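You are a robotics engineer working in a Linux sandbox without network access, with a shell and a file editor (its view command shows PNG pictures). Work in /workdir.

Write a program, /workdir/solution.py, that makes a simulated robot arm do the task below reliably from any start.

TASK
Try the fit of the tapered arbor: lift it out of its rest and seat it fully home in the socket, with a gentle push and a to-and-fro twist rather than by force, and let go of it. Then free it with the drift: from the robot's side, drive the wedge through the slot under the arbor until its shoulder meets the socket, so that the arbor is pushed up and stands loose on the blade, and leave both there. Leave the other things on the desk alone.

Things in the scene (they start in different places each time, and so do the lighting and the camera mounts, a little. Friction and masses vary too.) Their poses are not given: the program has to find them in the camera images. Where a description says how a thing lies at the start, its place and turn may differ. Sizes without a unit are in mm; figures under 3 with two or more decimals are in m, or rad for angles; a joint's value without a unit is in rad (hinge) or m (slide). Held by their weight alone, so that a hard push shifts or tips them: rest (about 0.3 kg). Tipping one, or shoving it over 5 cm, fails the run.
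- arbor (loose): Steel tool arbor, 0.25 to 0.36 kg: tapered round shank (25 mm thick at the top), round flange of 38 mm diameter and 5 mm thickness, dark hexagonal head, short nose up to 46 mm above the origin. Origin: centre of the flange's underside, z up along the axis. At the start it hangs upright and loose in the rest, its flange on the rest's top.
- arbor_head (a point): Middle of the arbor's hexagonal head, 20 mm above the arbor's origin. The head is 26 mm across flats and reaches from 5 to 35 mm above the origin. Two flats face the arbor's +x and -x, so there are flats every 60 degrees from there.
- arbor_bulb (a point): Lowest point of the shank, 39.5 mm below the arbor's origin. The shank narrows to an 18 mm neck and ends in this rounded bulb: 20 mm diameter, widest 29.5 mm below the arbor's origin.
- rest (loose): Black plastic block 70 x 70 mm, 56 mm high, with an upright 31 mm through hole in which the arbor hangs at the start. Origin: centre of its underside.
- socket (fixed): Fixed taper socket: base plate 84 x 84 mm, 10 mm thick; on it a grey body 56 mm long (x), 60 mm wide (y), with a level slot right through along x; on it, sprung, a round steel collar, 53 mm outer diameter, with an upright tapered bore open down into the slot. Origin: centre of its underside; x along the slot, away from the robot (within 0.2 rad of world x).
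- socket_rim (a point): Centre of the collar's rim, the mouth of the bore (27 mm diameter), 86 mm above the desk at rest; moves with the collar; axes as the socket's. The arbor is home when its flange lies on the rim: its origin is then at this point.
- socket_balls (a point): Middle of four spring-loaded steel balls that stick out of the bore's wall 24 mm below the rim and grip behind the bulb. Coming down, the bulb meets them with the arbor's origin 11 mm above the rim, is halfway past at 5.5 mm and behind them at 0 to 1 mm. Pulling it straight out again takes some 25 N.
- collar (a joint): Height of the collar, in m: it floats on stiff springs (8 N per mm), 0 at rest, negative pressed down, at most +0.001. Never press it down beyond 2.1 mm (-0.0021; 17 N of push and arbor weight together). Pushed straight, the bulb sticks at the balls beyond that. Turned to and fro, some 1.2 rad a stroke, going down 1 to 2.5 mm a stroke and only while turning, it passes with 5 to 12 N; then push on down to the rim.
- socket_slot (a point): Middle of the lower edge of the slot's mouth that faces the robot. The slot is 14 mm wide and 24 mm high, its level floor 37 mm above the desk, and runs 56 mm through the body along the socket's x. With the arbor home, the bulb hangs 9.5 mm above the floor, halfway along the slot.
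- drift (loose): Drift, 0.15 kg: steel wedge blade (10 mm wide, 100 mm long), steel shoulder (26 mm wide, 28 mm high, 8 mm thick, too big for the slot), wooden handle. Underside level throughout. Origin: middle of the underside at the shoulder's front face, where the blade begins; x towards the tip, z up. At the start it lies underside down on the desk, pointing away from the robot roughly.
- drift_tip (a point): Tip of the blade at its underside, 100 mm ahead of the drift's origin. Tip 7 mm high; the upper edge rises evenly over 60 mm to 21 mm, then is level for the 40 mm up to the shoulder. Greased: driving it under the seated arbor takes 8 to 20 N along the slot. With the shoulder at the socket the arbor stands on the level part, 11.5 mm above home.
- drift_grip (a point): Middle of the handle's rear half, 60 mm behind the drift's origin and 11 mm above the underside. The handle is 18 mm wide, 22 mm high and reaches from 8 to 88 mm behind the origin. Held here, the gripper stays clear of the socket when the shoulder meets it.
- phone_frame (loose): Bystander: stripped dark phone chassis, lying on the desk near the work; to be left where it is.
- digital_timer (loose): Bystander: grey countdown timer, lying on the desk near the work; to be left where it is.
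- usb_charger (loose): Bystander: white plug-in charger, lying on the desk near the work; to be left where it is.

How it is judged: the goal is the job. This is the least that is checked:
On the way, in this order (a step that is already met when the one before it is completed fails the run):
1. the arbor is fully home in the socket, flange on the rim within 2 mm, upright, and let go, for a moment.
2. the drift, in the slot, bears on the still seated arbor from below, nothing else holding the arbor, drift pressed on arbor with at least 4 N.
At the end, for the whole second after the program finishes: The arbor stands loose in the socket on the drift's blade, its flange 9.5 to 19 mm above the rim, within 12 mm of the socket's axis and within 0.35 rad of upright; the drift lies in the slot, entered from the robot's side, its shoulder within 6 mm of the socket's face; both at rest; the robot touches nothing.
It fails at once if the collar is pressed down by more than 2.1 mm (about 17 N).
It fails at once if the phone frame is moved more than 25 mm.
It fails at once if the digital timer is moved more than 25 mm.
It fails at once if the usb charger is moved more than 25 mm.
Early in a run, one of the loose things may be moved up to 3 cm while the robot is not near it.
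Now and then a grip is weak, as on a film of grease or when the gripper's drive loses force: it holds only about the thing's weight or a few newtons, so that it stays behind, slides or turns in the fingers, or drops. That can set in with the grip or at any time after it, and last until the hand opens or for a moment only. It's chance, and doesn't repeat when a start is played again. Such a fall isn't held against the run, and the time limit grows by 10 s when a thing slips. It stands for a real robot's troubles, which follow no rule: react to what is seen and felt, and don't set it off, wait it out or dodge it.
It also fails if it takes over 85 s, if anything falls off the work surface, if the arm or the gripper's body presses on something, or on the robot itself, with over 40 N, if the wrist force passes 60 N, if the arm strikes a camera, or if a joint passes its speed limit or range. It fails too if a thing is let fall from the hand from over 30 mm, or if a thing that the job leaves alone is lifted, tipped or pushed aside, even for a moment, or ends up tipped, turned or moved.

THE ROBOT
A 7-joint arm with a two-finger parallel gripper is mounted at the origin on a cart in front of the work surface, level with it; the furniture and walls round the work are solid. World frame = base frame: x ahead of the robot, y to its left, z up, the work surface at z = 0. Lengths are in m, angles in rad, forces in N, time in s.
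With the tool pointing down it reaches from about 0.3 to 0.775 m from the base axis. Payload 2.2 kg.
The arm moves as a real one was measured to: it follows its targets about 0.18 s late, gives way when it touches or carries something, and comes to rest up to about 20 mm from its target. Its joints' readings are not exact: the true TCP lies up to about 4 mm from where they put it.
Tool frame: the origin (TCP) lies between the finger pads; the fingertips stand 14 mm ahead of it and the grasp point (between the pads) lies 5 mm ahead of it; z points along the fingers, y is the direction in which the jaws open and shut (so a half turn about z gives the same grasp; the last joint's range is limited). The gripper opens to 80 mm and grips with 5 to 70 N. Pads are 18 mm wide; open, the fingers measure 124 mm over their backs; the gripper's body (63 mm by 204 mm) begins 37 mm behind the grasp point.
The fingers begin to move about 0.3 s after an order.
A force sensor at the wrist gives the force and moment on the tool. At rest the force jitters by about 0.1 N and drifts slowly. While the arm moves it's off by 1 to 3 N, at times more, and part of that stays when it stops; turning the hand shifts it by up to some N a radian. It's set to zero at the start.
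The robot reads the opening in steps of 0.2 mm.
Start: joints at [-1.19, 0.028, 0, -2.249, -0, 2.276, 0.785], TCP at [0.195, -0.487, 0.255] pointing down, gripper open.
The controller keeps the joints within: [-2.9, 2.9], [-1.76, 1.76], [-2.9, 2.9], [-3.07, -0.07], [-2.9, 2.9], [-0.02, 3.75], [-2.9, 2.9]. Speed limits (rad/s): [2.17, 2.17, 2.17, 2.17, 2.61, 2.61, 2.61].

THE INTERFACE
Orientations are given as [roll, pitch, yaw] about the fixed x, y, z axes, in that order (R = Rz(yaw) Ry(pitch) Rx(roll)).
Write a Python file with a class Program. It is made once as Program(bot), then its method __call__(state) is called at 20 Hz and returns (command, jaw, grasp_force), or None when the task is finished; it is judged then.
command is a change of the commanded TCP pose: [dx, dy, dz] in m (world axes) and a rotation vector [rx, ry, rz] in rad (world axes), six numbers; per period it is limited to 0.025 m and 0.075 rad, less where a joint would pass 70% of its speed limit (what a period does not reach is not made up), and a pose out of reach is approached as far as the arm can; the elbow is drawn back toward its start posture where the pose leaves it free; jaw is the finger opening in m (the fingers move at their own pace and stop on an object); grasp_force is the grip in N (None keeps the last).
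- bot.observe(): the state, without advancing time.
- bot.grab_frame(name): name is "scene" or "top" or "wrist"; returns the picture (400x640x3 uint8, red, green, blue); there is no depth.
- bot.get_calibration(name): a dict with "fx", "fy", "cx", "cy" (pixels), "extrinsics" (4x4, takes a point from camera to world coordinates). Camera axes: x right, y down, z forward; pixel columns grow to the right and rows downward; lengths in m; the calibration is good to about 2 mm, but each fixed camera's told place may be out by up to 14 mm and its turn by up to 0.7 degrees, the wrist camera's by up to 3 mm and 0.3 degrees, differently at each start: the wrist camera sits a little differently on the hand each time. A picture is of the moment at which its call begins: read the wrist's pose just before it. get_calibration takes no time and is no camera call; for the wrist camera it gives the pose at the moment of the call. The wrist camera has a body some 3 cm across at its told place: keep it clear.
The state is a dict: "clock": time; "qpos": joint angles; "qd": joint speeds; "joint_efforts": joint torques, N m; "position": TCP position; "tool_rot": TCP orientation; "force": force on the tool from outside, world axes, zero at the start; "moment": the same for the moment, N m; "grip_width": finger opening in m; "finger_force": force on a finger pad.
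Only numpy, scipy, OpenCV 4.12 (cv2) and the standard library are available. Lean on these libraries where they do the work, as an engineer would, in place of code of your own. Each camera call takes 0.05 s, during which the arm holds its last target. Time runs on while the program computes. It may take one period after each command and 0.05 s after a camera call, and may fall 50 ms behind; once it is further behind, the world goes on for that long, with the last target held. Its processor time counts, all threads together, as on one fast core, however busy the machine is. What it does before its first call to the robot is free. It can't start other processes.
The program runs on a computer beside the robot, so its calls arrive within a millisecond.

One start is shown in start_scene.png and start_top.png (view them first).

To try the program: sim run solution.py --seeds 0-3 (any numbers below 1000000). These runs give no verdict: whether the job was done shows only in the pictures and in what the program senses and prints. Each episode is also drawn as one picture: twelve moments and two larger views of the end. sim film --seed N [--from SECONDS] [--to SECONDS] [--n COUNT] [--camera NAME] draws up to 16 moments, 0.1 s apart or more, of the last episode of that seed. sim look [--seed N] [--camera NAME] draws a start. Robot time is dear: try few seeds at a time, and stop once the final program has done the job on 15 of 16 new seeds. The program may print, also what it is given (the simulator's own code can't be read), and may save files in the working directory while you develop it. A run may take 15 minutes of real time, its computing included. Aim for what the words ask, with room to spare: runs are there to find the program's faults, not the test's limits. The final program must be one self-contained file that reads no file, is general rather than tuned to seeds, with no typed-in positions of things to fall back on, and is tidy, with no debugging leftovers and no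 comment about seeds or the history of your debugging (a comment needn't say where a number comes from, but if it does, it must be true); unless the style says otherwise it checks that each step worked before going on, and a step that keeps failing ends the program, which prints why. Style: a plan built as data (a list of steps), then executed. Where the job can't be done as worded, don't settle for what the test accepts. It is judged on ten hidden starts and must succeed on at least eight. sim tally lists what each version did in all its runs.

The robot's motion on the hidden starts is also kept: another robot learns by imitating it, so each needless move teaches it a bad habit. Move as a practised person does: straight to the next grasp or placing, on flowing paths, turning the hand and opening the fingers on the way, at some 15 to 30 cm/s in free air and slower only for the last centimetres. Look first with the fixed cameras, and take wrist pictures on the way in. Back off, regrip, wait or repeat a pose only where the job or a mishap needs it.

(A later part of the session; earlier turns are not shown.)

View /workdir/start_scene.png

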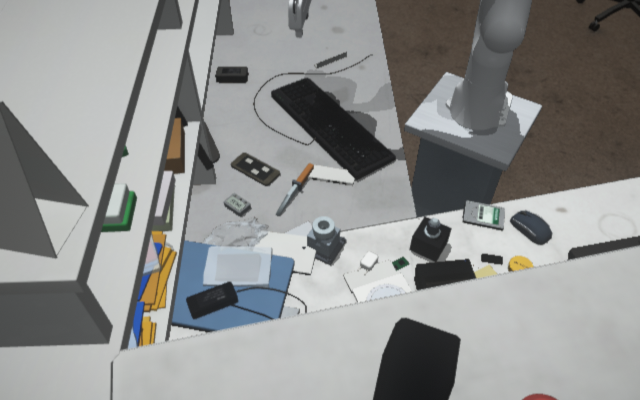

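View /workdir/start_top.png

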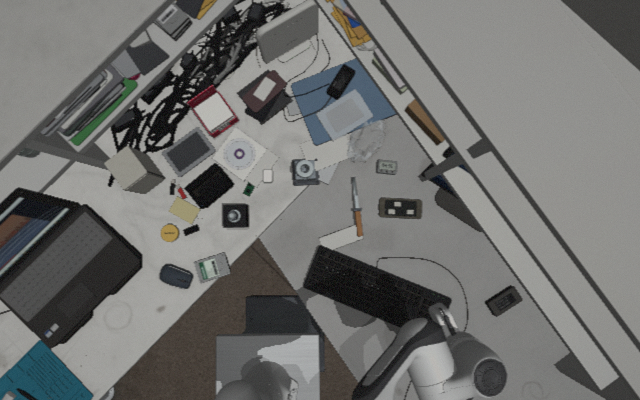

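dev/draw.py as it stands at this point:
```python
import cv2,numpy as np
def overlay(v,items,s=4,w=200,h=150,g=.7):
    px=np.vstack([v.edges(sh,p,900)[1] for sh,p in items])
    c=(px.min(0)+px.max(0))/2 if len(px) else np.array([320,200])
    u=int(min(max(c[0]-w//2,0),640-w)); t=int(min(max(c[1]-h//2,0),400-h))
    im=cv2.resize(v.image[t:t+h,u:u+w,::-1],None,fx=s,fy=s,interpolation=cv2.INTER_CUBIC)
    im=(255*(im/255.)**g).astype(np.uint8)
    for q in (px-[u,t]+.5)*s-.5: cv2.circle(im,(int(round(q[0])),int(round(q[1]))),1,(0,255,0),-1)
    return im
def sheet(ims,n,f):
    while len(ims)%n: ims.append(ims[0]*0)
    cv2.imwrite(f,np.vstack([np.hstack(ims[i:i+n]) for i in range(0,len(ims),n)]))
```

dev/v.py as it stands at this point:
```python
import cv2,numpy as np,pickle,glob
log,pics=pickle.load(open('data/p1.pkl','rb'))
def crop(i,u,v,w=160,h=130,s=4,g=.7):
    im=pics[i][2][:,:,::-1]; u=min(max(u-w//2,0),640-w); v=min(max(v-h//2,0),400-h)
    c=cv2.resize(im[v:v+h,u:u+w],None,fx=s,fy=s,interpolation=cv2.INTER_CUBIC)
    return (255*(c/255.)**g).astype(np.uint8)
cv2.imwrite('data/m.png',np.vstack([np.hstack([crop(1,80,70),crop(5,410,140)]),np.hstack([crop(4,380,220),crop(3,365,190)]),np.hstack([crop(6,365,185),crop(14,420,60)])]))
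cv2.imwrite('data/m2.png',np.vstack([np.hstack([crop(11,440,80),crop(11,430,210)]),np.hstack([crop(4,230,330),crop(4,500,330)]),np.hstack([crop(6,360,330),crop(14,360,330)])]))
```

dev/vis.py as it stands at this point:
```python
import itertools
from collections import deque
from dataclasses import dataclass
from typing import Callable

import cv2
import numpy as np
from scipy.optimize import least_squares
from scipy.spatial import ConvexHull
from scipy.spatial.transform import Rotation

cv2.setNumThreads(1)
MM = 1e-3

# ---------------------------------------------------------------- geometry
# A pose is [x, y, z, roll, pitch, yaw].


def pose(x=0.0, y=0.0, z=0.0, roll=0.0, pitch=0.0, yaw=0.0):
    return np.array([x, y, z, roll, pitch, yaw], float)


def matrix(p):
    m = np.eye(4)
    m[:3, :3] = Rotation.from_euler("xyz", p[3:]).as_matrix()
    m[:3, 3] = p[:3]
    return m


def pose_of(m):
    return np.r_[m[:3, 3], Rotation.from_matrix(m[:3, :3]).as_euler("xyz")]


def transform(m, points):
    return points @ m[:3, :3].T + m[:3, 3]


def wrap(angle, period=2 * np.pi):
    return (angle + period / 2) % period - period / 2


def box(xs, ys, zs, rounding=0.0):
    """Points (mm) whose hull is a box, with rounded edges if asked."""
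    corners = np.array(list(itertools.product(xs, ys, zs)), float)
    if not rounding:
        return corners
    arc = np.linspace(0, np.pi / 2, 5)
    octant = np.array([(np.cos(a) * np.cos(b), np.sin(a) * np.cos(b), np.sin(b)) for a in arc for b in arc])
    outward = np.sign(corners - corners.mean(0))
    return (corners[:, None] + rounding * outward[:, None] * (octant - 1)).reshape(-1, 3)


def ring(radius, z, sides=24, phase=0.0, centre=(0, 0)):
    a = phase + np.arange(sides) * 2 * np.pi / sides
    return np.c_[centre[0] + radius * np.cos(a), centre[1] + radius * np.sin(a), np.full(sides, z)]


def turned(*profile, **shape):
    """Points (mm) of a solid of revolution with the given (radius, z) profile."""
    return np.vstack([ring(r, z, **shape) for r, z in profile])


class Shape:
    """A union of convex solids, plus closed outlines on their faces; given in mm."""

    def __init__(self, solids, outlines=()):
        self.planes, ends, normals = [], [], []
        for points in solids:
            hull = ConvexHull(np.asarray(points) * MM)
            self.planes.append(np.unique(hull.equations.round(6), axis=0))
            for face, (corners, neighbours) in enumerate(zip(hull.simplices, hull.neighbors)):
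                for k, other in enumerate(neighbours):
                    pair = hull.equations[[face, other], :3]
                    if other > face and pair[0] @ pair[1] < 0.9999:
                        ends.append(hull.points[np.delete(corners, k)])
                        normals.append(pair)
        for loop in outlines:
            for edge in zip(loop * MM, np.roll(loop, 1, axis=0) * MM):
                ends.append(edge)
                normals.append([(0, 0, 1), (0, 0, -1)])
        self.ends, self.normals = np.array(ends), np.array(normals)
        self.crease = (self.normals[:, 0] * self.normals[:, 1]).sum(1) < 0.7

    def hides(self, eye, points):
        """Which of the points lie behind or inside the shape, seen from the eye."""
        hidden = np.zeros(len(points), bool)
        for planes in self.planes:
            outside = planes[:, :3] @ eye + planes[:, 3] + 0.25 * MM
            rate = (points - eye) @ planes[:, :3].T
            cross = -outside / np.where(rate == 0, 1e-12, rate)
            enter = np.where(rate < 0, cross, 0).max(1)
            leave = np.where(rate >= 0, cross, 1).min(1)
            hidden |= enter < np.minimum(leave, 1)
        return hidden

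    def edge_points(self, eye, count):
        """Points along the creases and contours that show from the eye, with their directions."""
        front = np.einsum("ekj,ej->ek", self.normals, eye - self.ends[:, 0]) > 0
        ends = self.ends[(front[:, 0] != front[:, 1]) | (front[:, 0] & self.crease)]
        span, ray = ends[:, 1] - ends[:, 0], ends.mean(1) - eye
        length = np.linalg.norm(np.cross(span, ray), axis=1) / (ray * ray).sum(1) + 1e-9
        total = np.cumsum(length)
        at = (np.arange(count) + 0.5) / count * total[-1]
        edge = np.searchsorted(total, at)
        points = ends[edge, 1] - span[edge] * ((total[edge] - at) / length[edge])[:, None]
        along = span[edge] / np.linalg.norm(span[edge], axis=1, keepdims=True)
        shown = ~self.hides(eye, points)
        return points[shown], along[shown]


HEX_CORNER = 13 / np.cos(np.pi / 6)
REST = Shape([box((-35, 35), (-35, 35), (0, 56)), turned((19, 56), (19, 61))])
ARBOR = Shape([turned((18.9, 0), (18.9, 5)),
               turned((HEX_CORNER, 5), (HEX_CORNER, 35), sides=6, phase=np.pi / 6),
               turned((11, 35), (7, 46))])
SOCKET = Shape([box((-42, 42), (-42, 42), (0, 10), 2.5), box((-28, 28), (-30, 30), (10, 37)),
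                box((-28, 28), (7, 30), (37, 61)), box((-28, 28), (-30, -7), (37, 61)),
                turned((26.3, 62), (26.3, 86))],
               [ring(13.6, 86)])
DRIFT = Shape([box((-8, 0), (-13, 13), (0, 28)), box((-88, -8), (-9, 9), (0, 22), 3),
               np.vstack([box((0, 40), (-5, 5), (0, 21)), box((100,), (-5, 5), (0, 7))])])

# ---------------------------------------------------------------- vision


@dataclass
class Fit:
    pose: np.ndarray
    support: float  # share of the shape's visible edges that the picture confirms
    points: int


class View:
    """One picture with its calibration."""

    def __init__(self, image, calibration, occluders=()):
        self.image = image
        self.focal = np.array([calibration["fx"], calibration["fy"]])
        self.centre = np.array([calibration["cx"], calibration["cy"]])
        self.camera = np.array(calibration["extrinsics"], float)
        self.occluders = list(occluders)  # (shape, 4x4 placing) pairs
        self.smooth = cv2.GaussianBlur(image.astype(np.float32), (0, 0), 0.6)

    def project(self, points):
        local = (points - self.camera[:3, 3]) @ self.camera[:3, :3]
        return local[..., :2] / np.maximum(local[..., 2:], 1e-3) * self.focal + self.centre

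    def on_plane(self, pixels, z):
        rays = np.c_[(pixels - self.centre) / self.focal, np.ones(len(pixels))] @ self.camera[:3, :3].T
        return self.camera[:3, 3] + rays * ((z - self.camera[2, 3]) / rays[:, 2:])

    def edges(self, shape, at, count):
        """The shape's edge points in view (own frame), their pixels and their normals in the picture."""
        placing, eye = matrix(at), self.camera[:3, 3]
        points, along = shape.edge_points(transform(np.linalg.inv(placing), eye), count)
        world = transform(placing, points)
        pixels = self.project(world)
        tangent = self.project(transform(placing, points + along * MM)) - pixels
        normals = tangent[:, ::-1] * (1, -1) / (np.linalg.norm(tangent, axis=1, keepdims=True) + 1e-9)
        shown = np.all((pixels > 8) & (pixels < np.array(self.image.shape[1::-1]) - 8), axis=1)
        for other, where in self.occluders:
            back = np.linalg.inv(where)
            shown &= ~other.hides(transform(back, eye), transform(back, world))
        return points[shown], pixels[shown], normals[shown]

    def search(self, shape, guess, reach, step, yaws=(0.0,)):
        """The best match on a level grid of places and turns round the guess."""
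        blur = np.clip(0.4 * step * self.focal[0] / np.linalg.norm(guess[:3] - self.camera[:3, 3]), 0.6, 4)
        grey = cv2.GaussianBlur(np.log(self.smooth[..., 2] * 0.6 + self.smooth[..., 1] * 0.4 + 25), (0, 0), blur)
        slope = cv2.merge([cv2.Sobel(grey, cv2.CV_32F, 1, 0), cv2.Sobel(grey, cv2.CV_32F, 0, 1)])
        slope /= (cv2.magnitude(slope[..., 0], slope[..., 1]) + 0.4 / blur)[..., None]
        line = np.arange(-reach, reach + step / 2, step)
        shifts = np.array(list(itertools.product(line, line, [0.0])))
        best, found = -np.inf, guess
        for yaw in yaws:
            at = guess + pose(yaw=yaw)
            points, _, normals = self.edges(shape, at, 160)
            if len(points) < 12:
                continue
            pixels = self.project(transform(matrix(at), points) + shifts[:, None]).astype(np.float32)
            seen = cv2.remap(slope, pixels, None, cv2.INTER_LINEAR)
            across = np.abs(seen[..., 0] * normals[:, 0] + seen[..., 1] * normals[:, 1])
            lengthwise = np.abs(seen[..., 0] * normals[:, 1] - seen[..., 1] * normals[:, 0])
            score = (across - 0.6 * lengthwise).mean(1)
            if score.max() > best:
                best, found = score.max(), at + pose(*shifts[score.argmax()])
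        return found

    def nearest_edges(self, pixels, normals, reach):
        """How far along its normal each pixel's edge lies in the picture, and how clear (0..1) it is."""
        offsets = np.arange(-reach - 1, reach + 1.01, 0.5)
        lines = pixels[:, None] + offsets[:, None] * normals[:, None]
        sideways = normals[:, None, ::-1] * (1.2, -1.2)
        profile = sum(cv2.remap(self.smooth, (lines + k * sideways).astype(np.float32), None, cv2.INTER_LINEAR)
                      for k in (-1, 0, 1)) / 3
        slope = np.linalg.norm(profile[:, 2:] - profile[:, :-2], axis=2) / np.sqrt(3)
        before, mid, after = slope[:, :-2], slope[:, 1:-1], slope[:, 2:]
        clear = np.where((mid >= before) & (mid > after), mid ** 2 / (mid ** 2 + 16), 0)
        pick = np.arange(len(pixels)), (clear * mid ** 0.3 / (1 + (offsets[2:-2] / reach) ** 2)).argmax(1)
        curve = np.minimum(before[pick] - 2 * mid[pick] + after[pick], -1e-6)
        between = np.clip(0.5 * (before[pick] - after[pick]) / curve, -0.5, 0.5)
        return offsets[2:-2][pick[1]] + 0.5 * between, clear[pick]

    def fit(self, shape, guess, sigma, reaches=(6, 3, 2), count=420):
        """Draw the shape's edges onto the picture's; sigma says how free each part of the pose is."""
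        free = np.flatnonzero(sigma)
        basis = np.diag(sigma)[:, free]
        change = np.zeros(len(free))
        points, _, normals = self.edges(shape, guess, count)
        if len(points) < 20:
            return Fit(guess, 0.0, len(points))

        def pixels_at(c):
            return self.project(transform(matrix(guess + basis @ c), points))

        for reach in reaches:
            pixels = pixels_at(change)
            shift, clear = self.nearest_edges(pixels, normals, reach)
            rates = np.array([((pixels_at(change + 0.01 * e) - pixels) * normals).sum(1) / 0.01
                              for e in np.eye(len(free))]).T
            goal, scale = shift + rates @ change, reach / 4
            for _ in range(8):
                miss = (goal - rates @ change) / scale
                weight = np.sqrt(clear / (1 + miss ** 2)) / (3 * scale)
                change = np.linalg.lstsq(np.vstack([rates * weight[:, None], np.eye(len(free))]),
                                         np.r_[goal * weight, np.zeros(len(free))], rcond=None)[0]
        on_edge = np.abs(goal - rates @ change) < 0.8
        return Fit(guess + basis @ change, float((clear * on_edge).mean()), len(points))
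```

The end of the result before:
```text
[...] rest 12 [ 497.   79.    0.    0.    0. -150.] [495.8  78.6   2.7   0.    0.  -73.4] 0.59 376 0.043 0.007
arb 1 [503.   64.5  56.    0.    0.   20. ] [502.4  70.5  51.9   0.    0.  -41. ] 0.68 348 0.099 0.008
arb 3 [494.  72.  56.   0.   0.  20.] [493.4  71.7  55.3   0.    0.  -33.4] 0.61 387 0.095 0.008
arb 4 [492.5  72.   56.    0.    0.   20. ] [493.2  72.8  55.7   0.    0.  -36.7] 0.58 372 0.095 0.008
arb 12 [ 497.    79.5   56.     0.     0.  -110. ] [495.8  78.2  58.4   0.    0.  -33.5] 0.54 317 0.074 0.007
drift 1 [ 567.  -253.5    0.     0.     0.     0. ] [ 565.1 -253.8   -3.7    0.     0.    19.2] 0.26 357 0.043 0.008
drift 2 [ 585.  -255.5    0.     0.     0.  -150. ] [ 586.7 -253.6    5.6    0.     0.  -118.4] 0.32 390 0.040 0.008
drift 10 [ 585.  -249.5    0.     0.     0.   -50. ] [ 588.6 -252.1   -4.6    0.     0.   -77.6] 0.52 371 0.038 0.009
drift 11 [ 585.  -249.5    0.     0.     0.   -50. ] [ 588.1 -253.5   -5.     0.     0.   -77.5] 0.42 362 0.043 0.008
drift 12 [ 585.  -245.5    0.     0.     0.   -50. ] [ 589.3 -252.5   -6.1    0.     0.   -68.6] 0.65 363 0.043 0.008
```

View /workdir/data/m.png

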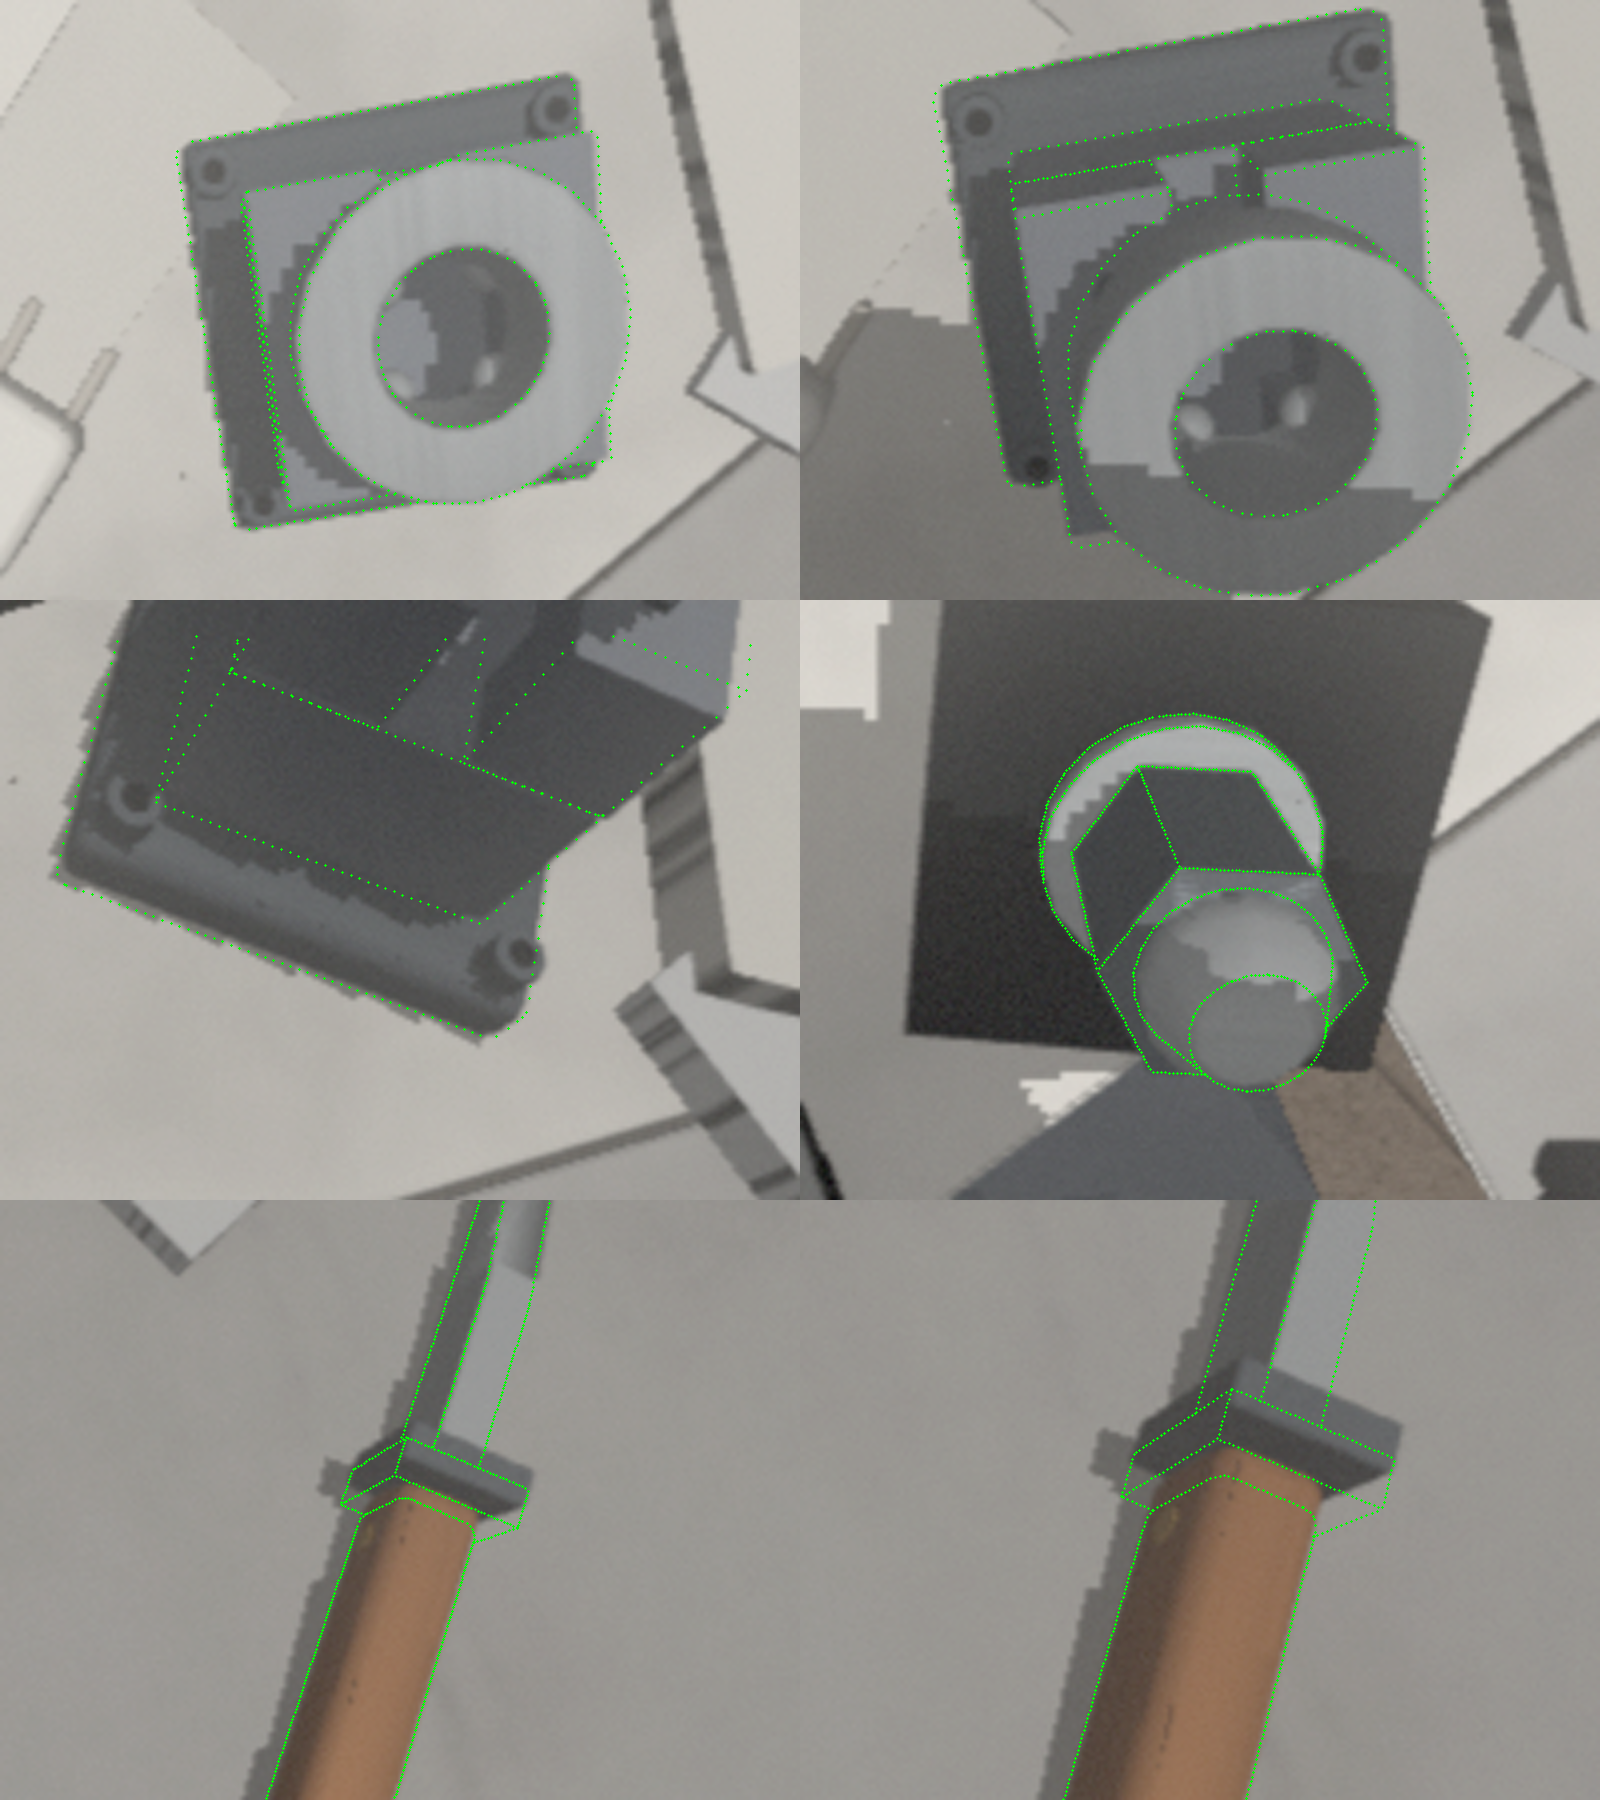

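```bash
cd /workdir; cat > dev/t2.py <<'E'
import sys,pickle,time; sys.path.insert(0,'dev')
from vis import *; from draw import *
np.set_printoptions(precision=2,suppress=True,linewidth=200)
log,pics=pickle.load(open('data/p1.pkl','rb'))
K=[0]
class V(View):
    def project(s,points):
        local = (points - s.camera[:3, 3]) @ s.camera[:3, :3]
        n=local[..., :2] / np.maximum(local[..., 2:], 1e-3)
        return n*(1+K[0]*(n*n).sum(-1,keepdims=True)) * s.focal + s.centre
vs=[V(p[2],p[1]) for p in pics]
S=np.array([.01,.01,.005,0,0,.1])
def sock(top=56,r=2.5,R=26.3,ri=13.6,cb=62,P=42,ph=10):
  return Shape([box((-P, P), (-P, P), (0, ph), r), box((-28, 28), (-30, 30), (ph, 37)),
                box((-28, 28), (7, 30), (37, top)), box((-28, 28), (-30, -7), (37, top)),
                turned((R, cb), (R, 86))],[ring(ri, 86)])
def ev(sh,G):
    o=[]
    for i,g in G.items():
        f=vs[i].fit(sh,g,S); f=vs[i].fit(sh,f.pose,S,(3,2,2),900); o.append(f)
    return o
G={i:pose(.659,y,-.001,yaw=.15) for i,y in {2:-.0707,5:-.069,6:-.068,7:-.070,8:-.068,9:-.068,12:-.062,14:-.062}.items()}
G[1]=pose(.664,-.073,-.003,yaw=.15);G[10]=pose(.663,-.062,0,yaw=.15)
for k,vals in dict(top=[54,55,56,57,58,59,60],r=[0,1,2,3,4],R=[25.7,26,26.3,26.6],ri=[13.2,13.4,13.6,13.8],cb=[57,58,59,60,61,62,63]).items():
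    for x in vals:
        o=ev(sock(**{k:x}),G); print(k,x,'%.3f'%np.mean([f.support for f in o]),np.array([f.support for f in o]))
GR={1:pose(.5018,.0716,-.005,yaw=-.08),2:pose(.497,.072,0,yaw=-.08),3:pose(.494,.072,0,yaw=-.08),4:pose(.494,.072,0,yaw=-.08),12:pose(.496,.078,0.002,yaw=-.08)}
for k in (-.06,-.04,-.02,0,.02,.04):
    K[0]=k; o=ev(sock(),G); o2=ev(REST,GR); print(k,'%.3f %.3f'%(np.mean([f.support for f in o]),np.mean([f.support for f in o2])),np.array([f.pose[2]*1e3 for f in o+o2]))
E
python3 dev/t2.py
```

```text
top 54 0.436 [0.65 0.51 0.53 0.42 0.48 0.45 0.24 0.25 0.44 0.4 ]
top 55 0.457 [0.65 0.5  0.56 0.43 0.53 0.5  0.31 0.25 0.45 0.38]
top 56 0.479 [0.68 0.5  0.54 0.43 0.53 0.51 0.33 0.3  0.56 0.4 ]
top 57 0.483 [0.7  0.53 0.56 0.46 0.54 0.5  0.3  0.29 0.57 0.39]
top 58 0.483 [0.7  0.55 0.58 0.44 0.53 0.51 0.32 0.3  0.54 0.37]
top 59 0.465 [0.7  0.54 0.55 0.42 0.51 0.51 0.27 0.28 0.47 0.4 ]
top 60 0.448 [0.71 0.51 0.53 0.36 0.48 0.52 0.28 0.25 0.43 0.4 ]
r 0 0.473 [0.68 0.53 0.52 0.46 0.51 0.48 0.34 0.29 0.55 0.36]
r 1 0.480 [0.68 0.51 0.54 0.42 0.52 0.5  0.32 0.31 0.56 0.43]
r 2 0.481 [0.68 0.51 0.54 0.44 0.54 0.51 0.32 0.3  0.56 0.42]
r 3 0.483 [0.67 0.51 0.55 0.43 0.55 0.53 0.32 0.32 0.55 0.39]
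r 4 0.486 [0.66 0.51 0.57 0.44 0.58 0.56 0.33 0.28 0.53 0.39]
R 25.7 0.460 [0.68 0.5  0.51 0.43 0.49 0.47 0.33 0.3  0.52 0.39]
R 26 0.483 [0.69 0.53 0.53 0.41 0.53 0.52 0.32 0.31 0.58 0.4 ]
R 26.3 0.479 [0.68 0.5  0.54 0.43 0.53 0.51 0.33 0.3  0.56 0.4 ]
R 26.6 0.468 [0.66 0.47 0.52 0.45 0.51 0.49 0.3  0.31 0.54 0.42]
ri 13.2 0.460 [0.67 0.46 0.51 0.41 0.51 0.45 0.32 0.31 0.56 0.4 ]
ri 13.4 0.468 [0.68 0.48 0.52 0.43 0.54 0.49 0.32 0.28 0.55 0.39]
ri 13.6 0.479 [0.68 0.5  0.54 0.43 0.53 0.51 0.33 0.3  0.56 0.4 ]
ri 13.8 0.497 [0.69 0.54 0.56 0.45 0.56 0.55 0.32 0.3  0.57 0.41]
cb 57 0.481 [0.68 0.52 0.55 0.44 0.54 0.51 0.32 0.29 0.55 0.41]
cb 58 0.482 [0.69 0.52 0.55 0.44 0.54 0.51 0.32 0.3  0.54 0.41]
cb 59 0.483 [0.68 0.52 0.55 0.43 0.53 0.51 0.33 0.31 0.56 0.41]
cb 60 0.483 [0.68 0.52 0.55 0.43 0.53 0.51 0.32 0.31 0.57 0.41]
cb 61 0.482 [0.68 0.51 0.55 0.43 0.54 0.51 0.31 0.32 0.56 0.41]
cb 62 0.479 [0.68 0.5  0.54 0.43 0.53 0.51 0.33 0.3  0.56 0.4 ]
cb 63 0.481 [0.68 0.5  0.55 0.44 0.54 0.52 0.33 0.3  0.57 0.4 ]
-0.06 0.412 0.500 [ 2.16  3.1   0.34  0.48  0.08  0.26  5.97  1.75 -3.77  6.82 -9.95  5.63  1.72  2.07  8.07]
-0.04 0.446 0.569 [ 1.59  1.83 -0.   -0.01 -0.2  -0.11  4.14  3.59  9.42  7.84  8.93  3.21  1.32  1.45  6.34]
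-0.02 0.468 0.619 [ 0.68  0.65 -0.39 -0.51 -0.47 -0.44  7.06  1.89  2.79  6.62  3.84  0.8   0.93  0.93  4.73]
0 0.479 0.627 [-0.64 -0.35 -0.78 -1.04 -0.77 -0.76  4.28  2.66 -1.96  2.16 -5.48 -1.57  0.53  0.43  2.71]
0.02 0.472 0.602 [ -2.04  -1.31  -1.1   -1.55  -1.06  -1.12   1.84   1.03  -7.8   -1.91 -10.66  -3.78   0.15  -0.02   0.83]
0.04 0.468 0.552 [ -3.54  -2.23  -1.42  -2.04  -1.37  -1.39  -0.27  -1.79 -10.79  -6.38  -4.97  -5.94  -0.21  -0.46  -1.56]
```

```bash
cd /workdir; mkdir -p data/w data/t; for s in $(seq 0 39); do f=$(sim look --seed $s --camera wrist | awk '{print $2}'); mv $f data/w/$s.png;  f=$(sim look --seed $s --camera top | awk '{print $2}'); mv $f data/t/$s.png; done; cat > dev/v.py <<'E'
import sys; sys.path.insert(0,'dev')
from draw import *
ims=[]
for s in range(16):
    im=cv2.imread('data/w/%d.png'%s); c=np.hstack([im[275:380,205:290],im[275:380,450:545]])
    c=cv2.resize(c,None,fx=2.2,fy=2.2,interpolation=cv2.INTER_CUBIC); ims.append((255*(c/255.)**.7).astype(np.uint8))
sheet(ims,4,'data/m.png')
E
python3 dev/v.py
```

View /workdir/data/m.png

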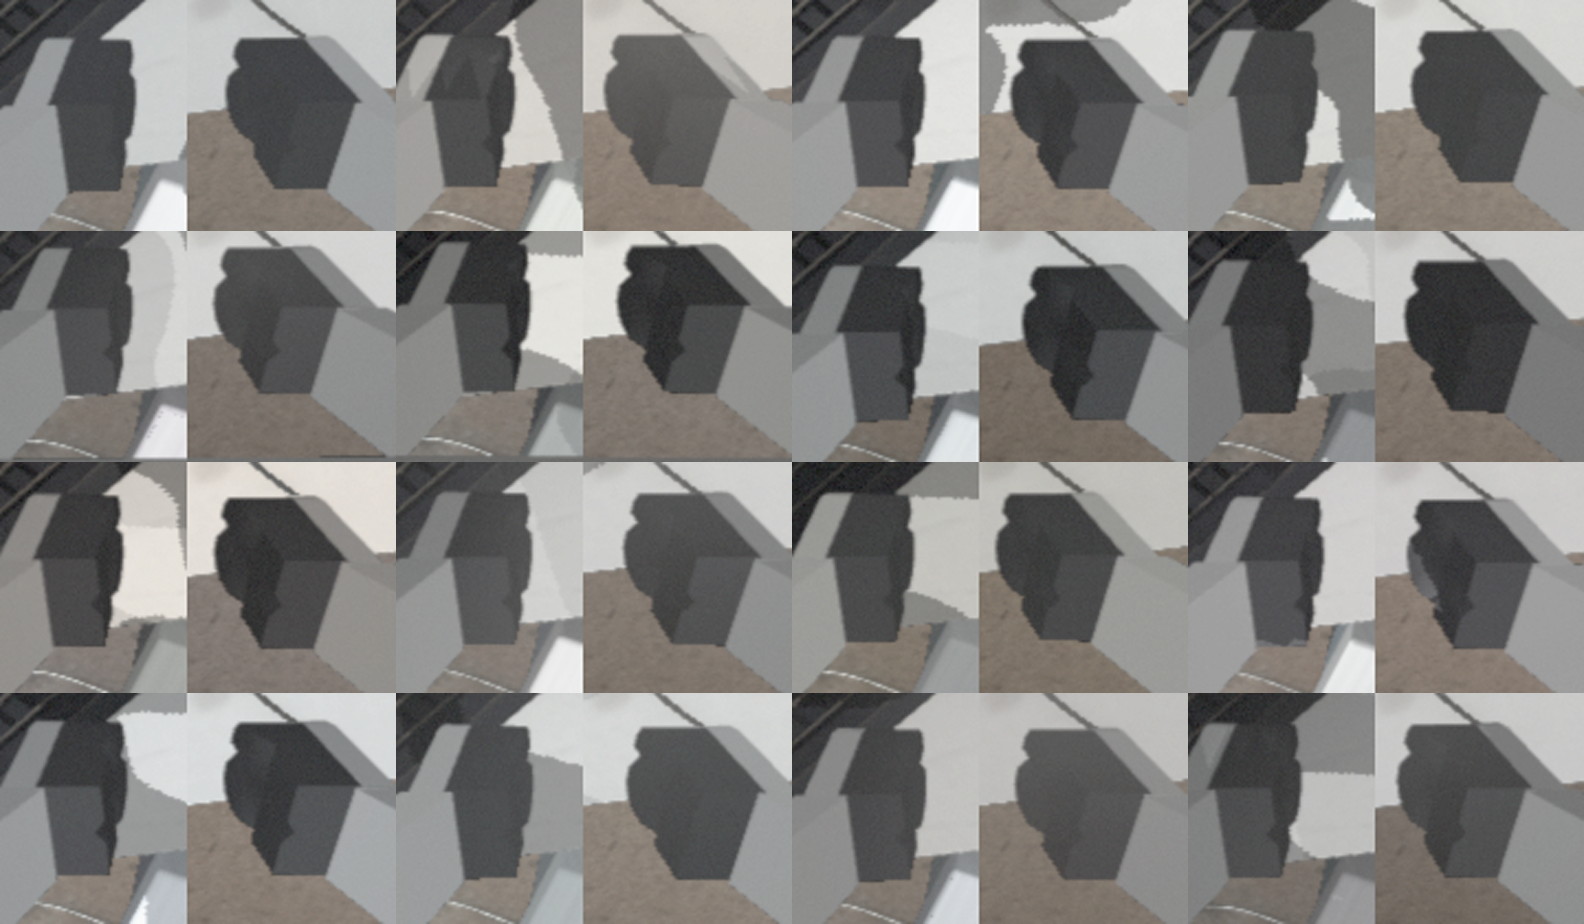

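```bash
cd /workdir; python3 - <<'E'
s=open('dev/vis.py').read()
s=s.replace('plus closed outlines on their faces','plus lines drawn on them').replace('def __init__(self, solids, outlines=()):','def __init__(self, solids, lines=()):')
s=s.replace('''        for loop in outlines:
            for edge in zip(loop * MM, np.roll(loop, 1, axis=0) * MM):
                ends.append(edge)''','''        for line in lines:
            for edge in zip(line[:-1], line[1:]):
                ends.append(np.array(edge) * MM)''')
s=s.replace('(0, 10), 2.5)','(0, 10), 3.5)').replace('(37, 61)','(37, 57.3)').replace('turned((26.3, 62), (26.3, 86))','turned((26.1, 59), (26.1, 86))').replace('[ring(13.6, 86)]','[ring(13.85, 86)[np.arange(-1, 24)]]')
open('dev/vis.py','w').write(s)
E
cat > dev/t3.py <<'E'
import sys,pickle,glob; sys.path.insert(0,'dev')
from vis import *; from draw import *
np.set_printoptions(precision=2,suppress=True,linewidth=200)
d=pickle.load(open(sorted(glob.glob('data/start_*'))[0],'rb'))
T=matrix(np.r_[d['state']['position'],d['state']['tool_rot']]); cal=dict(d['wrist_cal']); cal['extrinsics']=np.linalg.inv(T)@cal['extrinsics']
vs=[View(cv2.imread('data/w/%d.png'%s)[:,:,::-1],cal) for s in range(40)]
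def pads(p,w=80.6):
    a,z0,z1,t1,t2,t3,t4=p; h=w/2; L=[]
    for s in (-1,1):
        L+=[[(a,s*(h+1.5),z1),(a,s*(h+t1),z1),(a,s*(h+t2),z0)],[(a,s*(h+t3),z0),(-a,s*(h+t4),z0),(-a,s*(h+1.5),z0)]]
    return Shape([],L)
v=vs[3]
def inv(u,vv,x):
    r=v.camera[:3,:3]@np.r_[(np.array([u,vv])-v.centre)/v.focal,1]; return (v.camera[:3,3]+r*(x-v.camera[0,3])/r[0])*1e3
for u,vv,x in [(1262-1188,31,8.75),(1238-1188,97,8.75),(1246-1188,184,-8.75),(1492-1188,29,8.75),(1546-1188,95,8.75),(1512-1188,181,-8.75)]:
    u=u/2.2; u=u+205 if u<85 else u-85+450; print(inv(u,275+vv/2.2,x/1e3))
p=np.array([8.75,-7,11,6,7,6,6.]); S=np.array([.003,.003,.003,0,0,.003])
def run(p,P):
    sh=pads(p); return [v.fit(sh,g,S,(6,3,2,2),160) for v,g in zip(vs,P)]
P=[v.search(pads(p),pose(),.005,.0005) for v in vs]
for it in range(6):
    F=run(p,P); P=[f.pose for f in F]
    print(p,np.mean([f.support for f in F]),np.min([f.support for f in F]),np.mean(P,0)*1e3,np.std(P,0)*1e3)
    sh=pads(p); obs=[]
    for v,g in zip(vs,P):
        pts,px,n=v.edges(sh,g,160); s,c=v.nearest_edges(px,n,3); obs.append((px+n*s[:,None],n,c,pts))
    base=sh.ends.copy(); 
    def res(x):
        e=pads(x[:7]).ends; o=[]
        for k,(v,(q,n,c,pts)) in enumerate(zip(vs,obs)):
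            d=base[:,1]-base[:,0]; t=np.clip(((pts[:,None]-base[:,0])*d).sum(2)/(d*d).sum(1),0,1); i=np.linalg.norm(base[:,0]+t[...,None]*d-pts[:,None],axis=2).argmin(1); tt=t[np.arange(len(i)),i][:,None]
            g=P[k].copy(); g[:3]=x[7+3*k:10+3*k]*1e-3
            o.append(((v.project(transform(matrix(g),e[i,0]*(1-tt)+e[i,1]*tt))-q)*n).sum(1)*c)
        return np.r_[np.concatenate(o),np.tile(x[7:].reshape(-1,3).mean(0),300)*1]
    r=least_squares(res,np.r_[p,np.array(P)[:,:3].ravel()*1e3],loss='soft_l1',f_scale=.5,max_nfev=8); p=r.x[:7]
    for k in range(40): P[k][:3]=r.x[7+3*k:10+3*k]*1e-3
print(np.array(P)[:,[0,1,2,5]].T*1e3)
sheet([overlay(vs[i],[(pads(p),P[i])],4,360,100) for i in (0,1,4,8)],1,'data/m.png')
E
python3 dev/t3.py
```

View /workdir/data/m.png

```text
[  8.75 -47.8    7.81]
[  8.75 -47.54  -6.77]
[ -8.75 -48.37  -6.42]
[ 8.75 48.71  8.36]
[ 8.75 47.76 -6.34]
[-8.75 47.39 -5.85]
[ 8.75 -7.   11.    6.    7.    6.    6.  ] 0.6755559041518029 0.4585105849936507 [ 1.64 -1.03 -0.22  0.    0.    0.86] [1.65 1.27 0.94 0.   0.   1.32]
[ 8.56 -5.87 13.56  7.74  8.15  6.88  6.84] 0.719091624868024 0.41791808421135945 [-0.01 -0.72 -0.08  0.    0.    0.71] [1.67 1.28 1.   0.   0.   2.26]
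[ 8.55 -5.87 13.78  7.85  8.16  6.91  6.89] 0.7330418214399792 0.4290580143950966 [ 0.02 -0.79 -0.1   0.    0.    0.56] [1.64 1.27 1.08 0.   0.   2.81]
[ 8.54 -5.88 13.95  7.95  8.22  6.96  6.95] 0.7461826299253802 0.43022871160247417 [-0.02 -0.82 -0.07  0.    0.    0.41] [1.61 1.26 1.16 0.   0.   3.16]
[ 8.52 -5.89 14.11  7.99  8.27  6.99  6.98] 0.7525210631989047 0.42967046013193916 [-0.05 -0.83 -0.04  0.    0.    0.28] [1.65 1.26 1.18 0.   0.   3.38]
[ 8.51 -5.9  14.22  8.02  8.31  7.01  7.  ] 0.7501529484218346 0.42714952535800144 [-0.09 -0.83 -0.    0.    0.    0.12] [1.65 1.27 1.18 0.   0.   3.5 ]
[[-1.28 -0.79 -1.99  0.44  4.07  2.12  0.31  0.38 -0.36  0.26 -1.61 -2.02  1.28  0.18 -1.04  1.03 -1.04  2.11 -5.34 -0.68  0.51  1.24 -0.94 -0.1   2.31 -1.14 -1.95  0.18  1.28 -1.25 -1.7   1.79
   0.45  2.7  -1.39 -1.72  0.13 -0.87 -1.    1.35]
 [ 0.18 -2.83 -0.5  -0.74  0.53 -0.14  0.07 -1.72 -1.94  0.31 -2.66 -0.13 -1.02  0.54 -0.12 -3.47 -1.4  -1.4   3.05 -2.37 -0.69 -0.89 -0.52 -0.62 -3.07 -2.63 -1.38  0.77 -2.21 -0.59 -0.72  1.13
  -1.15 -0.71 -2.11 -0.22  0.26 -1.64 -0.29  0.41]
 [-0.57 -0.28  0.36 -0.84 -0.61  1.67 -1.82 -0.44 -0.53 -0.57  1.64  0.88 -1.39 -1.11 -0.31 -1.49 -1.52 -1.51  1.74  0.17 -0.77 -0.49  1.11 -2.26  1.57 -0.02 -0.64  1.21  1.44 -1.24  1.4  -0.04
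  -0.93  1.01 -0.37  2.17  1.74  1.99 -0.76  0.41]
 [-4.66 -1.71  5.13 -3.72 -1.74  4.1  -3.02 -3.09  5.03  2.14 -3.06  5.41  0.8   2.08 -2.93 -0.19  3.29  4.76 -3.48  4.64 -4.05  0.76 -3.58  3.61 -2.82 -2.03  2.55 -0.18  0.78 -5.72 -4.43  6.08
   3.68  2.35  2.7  -5.01 -2.77  2.6   3.65 -2.97]]
```

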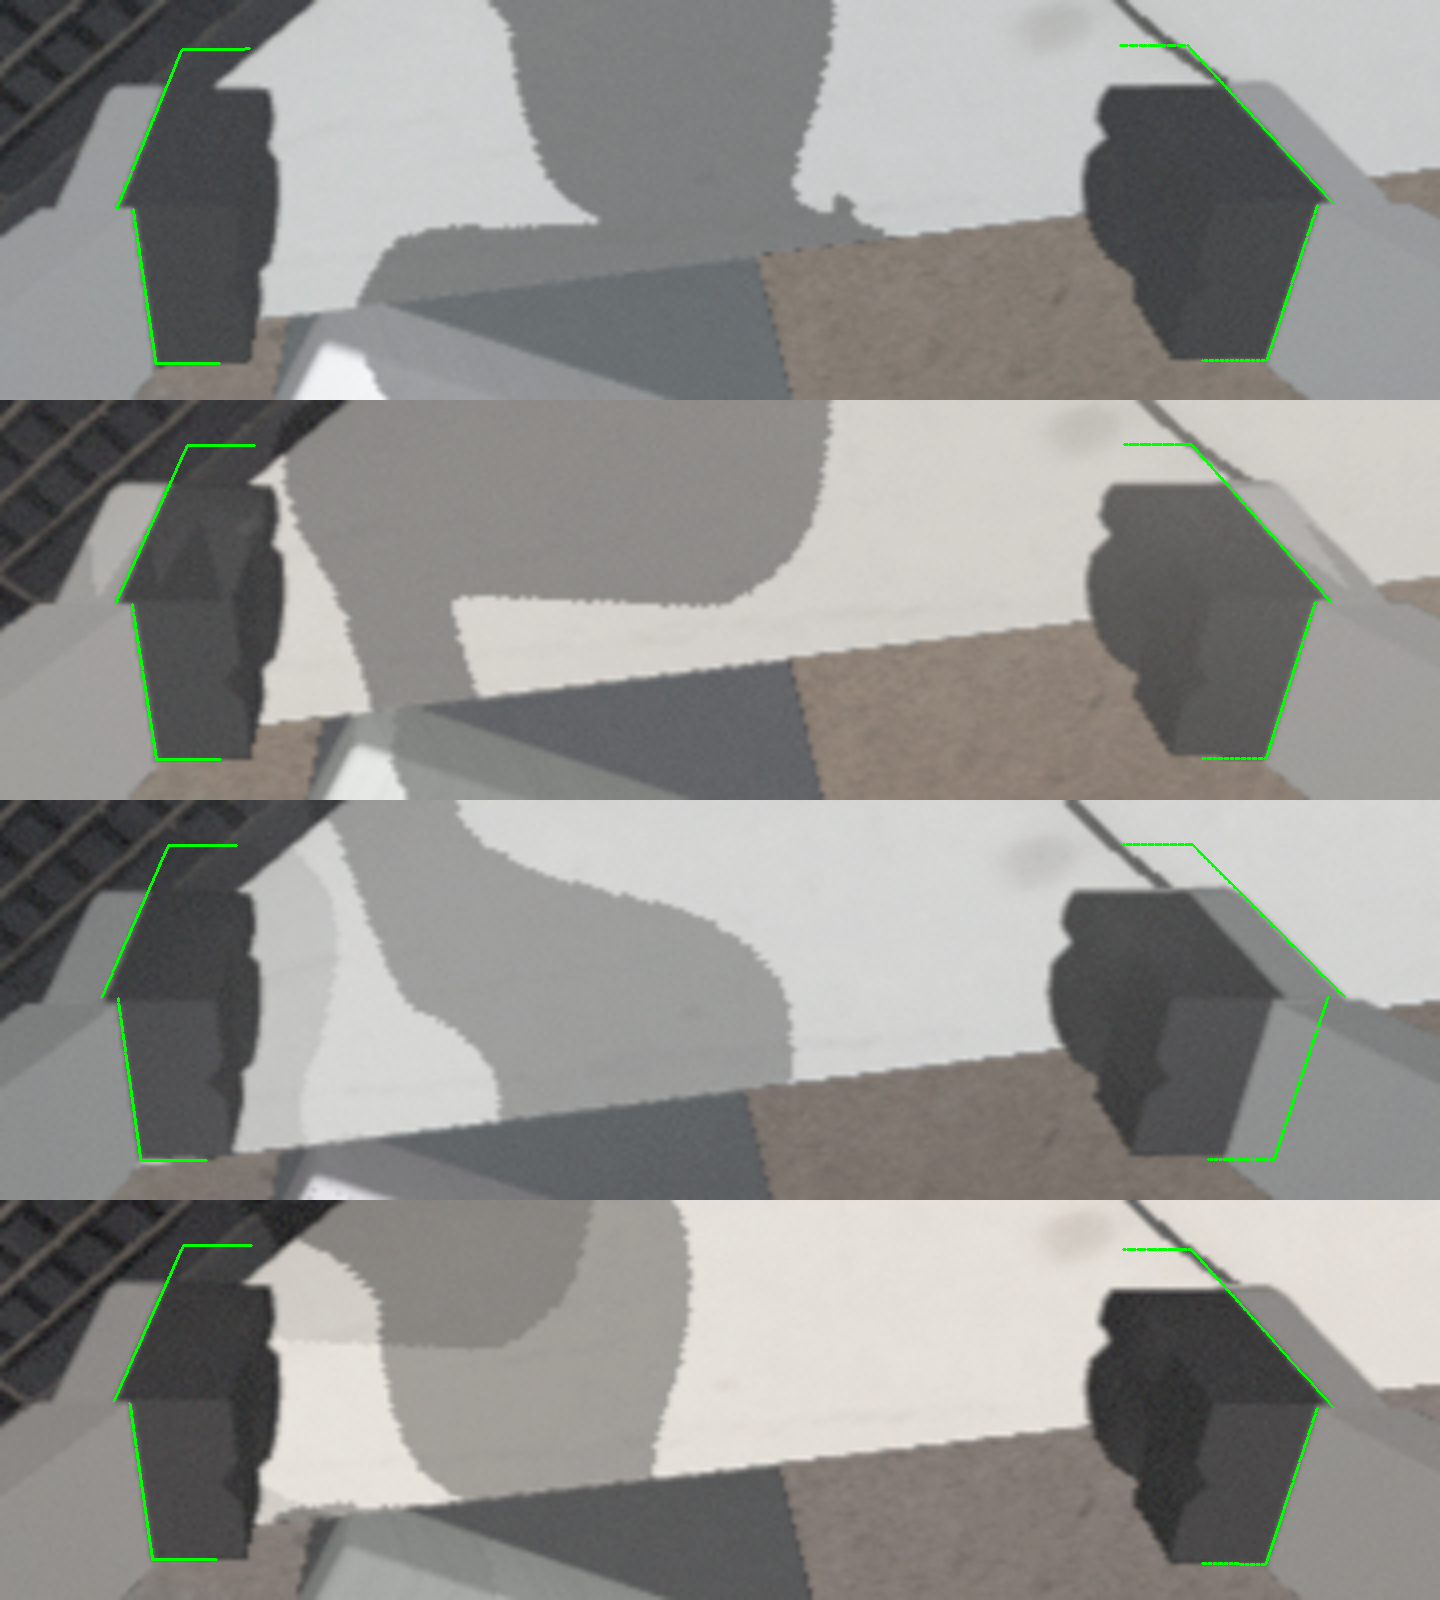

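```bash
cd /workdir; sed -i 's/p=np.array(\[8.75,-7,11,6,7,6,6.\])/p=np.array([8.6,-6,9,7.9,8.2,7,7.])/; s/^P=\[v.search.*/P=[max((v.fit(pads(p),v.search(pads(p),pose(z=z),.005,.001),S,(5,3,2),160) for z in (-.002,0,.002)),key=lambda f:f.support).pose for v in vs]/; s/(0,1,4,8)/(1,4,18)/' dev/t3.py; python3 dev/t3.py
```

View /workdir/data/m.png

```text
[  8.75 -47.8    7.81]
[  8.75 -47.54  -6.77]
[ -8.75 -48.37  -6.42]
[ 8.75 48.71  8.36]
[ 8.75 47.76 -6.34]
[-8.75 47.39 -5.85]
[ 8.6 -6.   9.   7.9  8.2  7.   7. ] 0.81913759122003 0.7492260898245579 [-0.01 -0.95  0.07  0.    0.    0.59] [1.32 1.1  1.26 0.   0.   2.56]
[ 8.52 -5.88  8.65  8.16  8.29  7.02  7.02] 0.9148694421870418 0.854079423708809 [-0.11 -0.93 -0.    0.    0.    0.69] [1.31 1.1  1.26 0.   0.   3.02]
[ 8.53 -5.88  8.6   8.17  8.27  7.03  7.02] 0.9170826925328847 0.8741935918549165 [-0.11 -0.93 -0.    0.    0.    0.72] [1.31 1.1  1.26 0.   0.   3.25]
[ 8.53 -5.87  8.6   8.17  8.27  7.03  7.02] 0.91747611030166 0.8741928938273844 [-0.11 -0.93 -0.    0.    0.    0.73] [1.31 1.1  1.26 0.   0.   3.37]
[ 8.53 -5.87  8.6   8.17  8.27  7.03  7.02] 0.9176368786996656 0.8742215145316751 [-0.11 -0.93 -0.    0.    0.    0.74] [1.31 1.1  1.26 0.   0.   3.43]
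[ 8.53 -5.87  8.6   8.17  8.27  7.03  7.02] 0.9177655574105954 0.8797578692825303 [-0.11 -0.93 -0.    0.    0.    0.75] [1.31 1.1  1.26 0.   0.   3.46]
[[-1.32 -0.83 -1.97  0.48  0.64  2.1   0.37  0.33 -0.39  0.26 -1.66 -2.05  1.31  0.18 -1.1   0.97 -1.06  2.11 -1.31 -0.7   0.52  1.29 -1.01 -0.12  2.28 -1.18 -1.96  0.23  1.23 -1.27 -1.74  1.77
   0.54  2.63 -1.47 -1.78  0.16 -0.88 -1.07  1.3 ]
 [ 0.18 -2.82 -0.49 -0.71 -0.81 -0.12  0.09 -1.71 -1.93  0.31 -2.66 -0.13 -1.    0.56 -0.11 -3.46 -1.39 -1.38 -0.41 -2.36 -0.67 -0.86 -0.52 -0.62 -3.04 -2.63 -1.38  0.78 -2.19 -0.58 -0.7   1.15
  -1.13 -0.7  -2.1  -0.22  0.27 -1.63 -0.29  0.42]
 [-0.55 -0.27  0.38 -0.83  2.64  1.68 -1.81 -0.43 -0.52 -0.56  1.65  0.89 -1.38 -1.11 -0.29 -1.47 -1.51 -1.51 -1.88  0.19 -0.77 -0.49  1.12 -2.25  1.58  0.   -0.62  1.2   1.46 -1.23  1.41 -0.03
  -0.92  1.02 -0.35  2.19  1.74  1.99 -0.75  0.42]
 [-4.76 -1.73  5.25 -2.48 -2.57  4.76 -1.9  -1.76  5.84  1.49 -2.55  5.32  0.81  2.81 -2.04 -0.03  3.51  5.78  2.58  4.33 -3.19  2.4  -2.39  4.08 -2.44 -2.52  2.21  0.65  1.58 -5.42 -3.26  7.11
   5.17  2.4   2.84 -3.67 -2.39  3.34  4.27 -3.48]]
```

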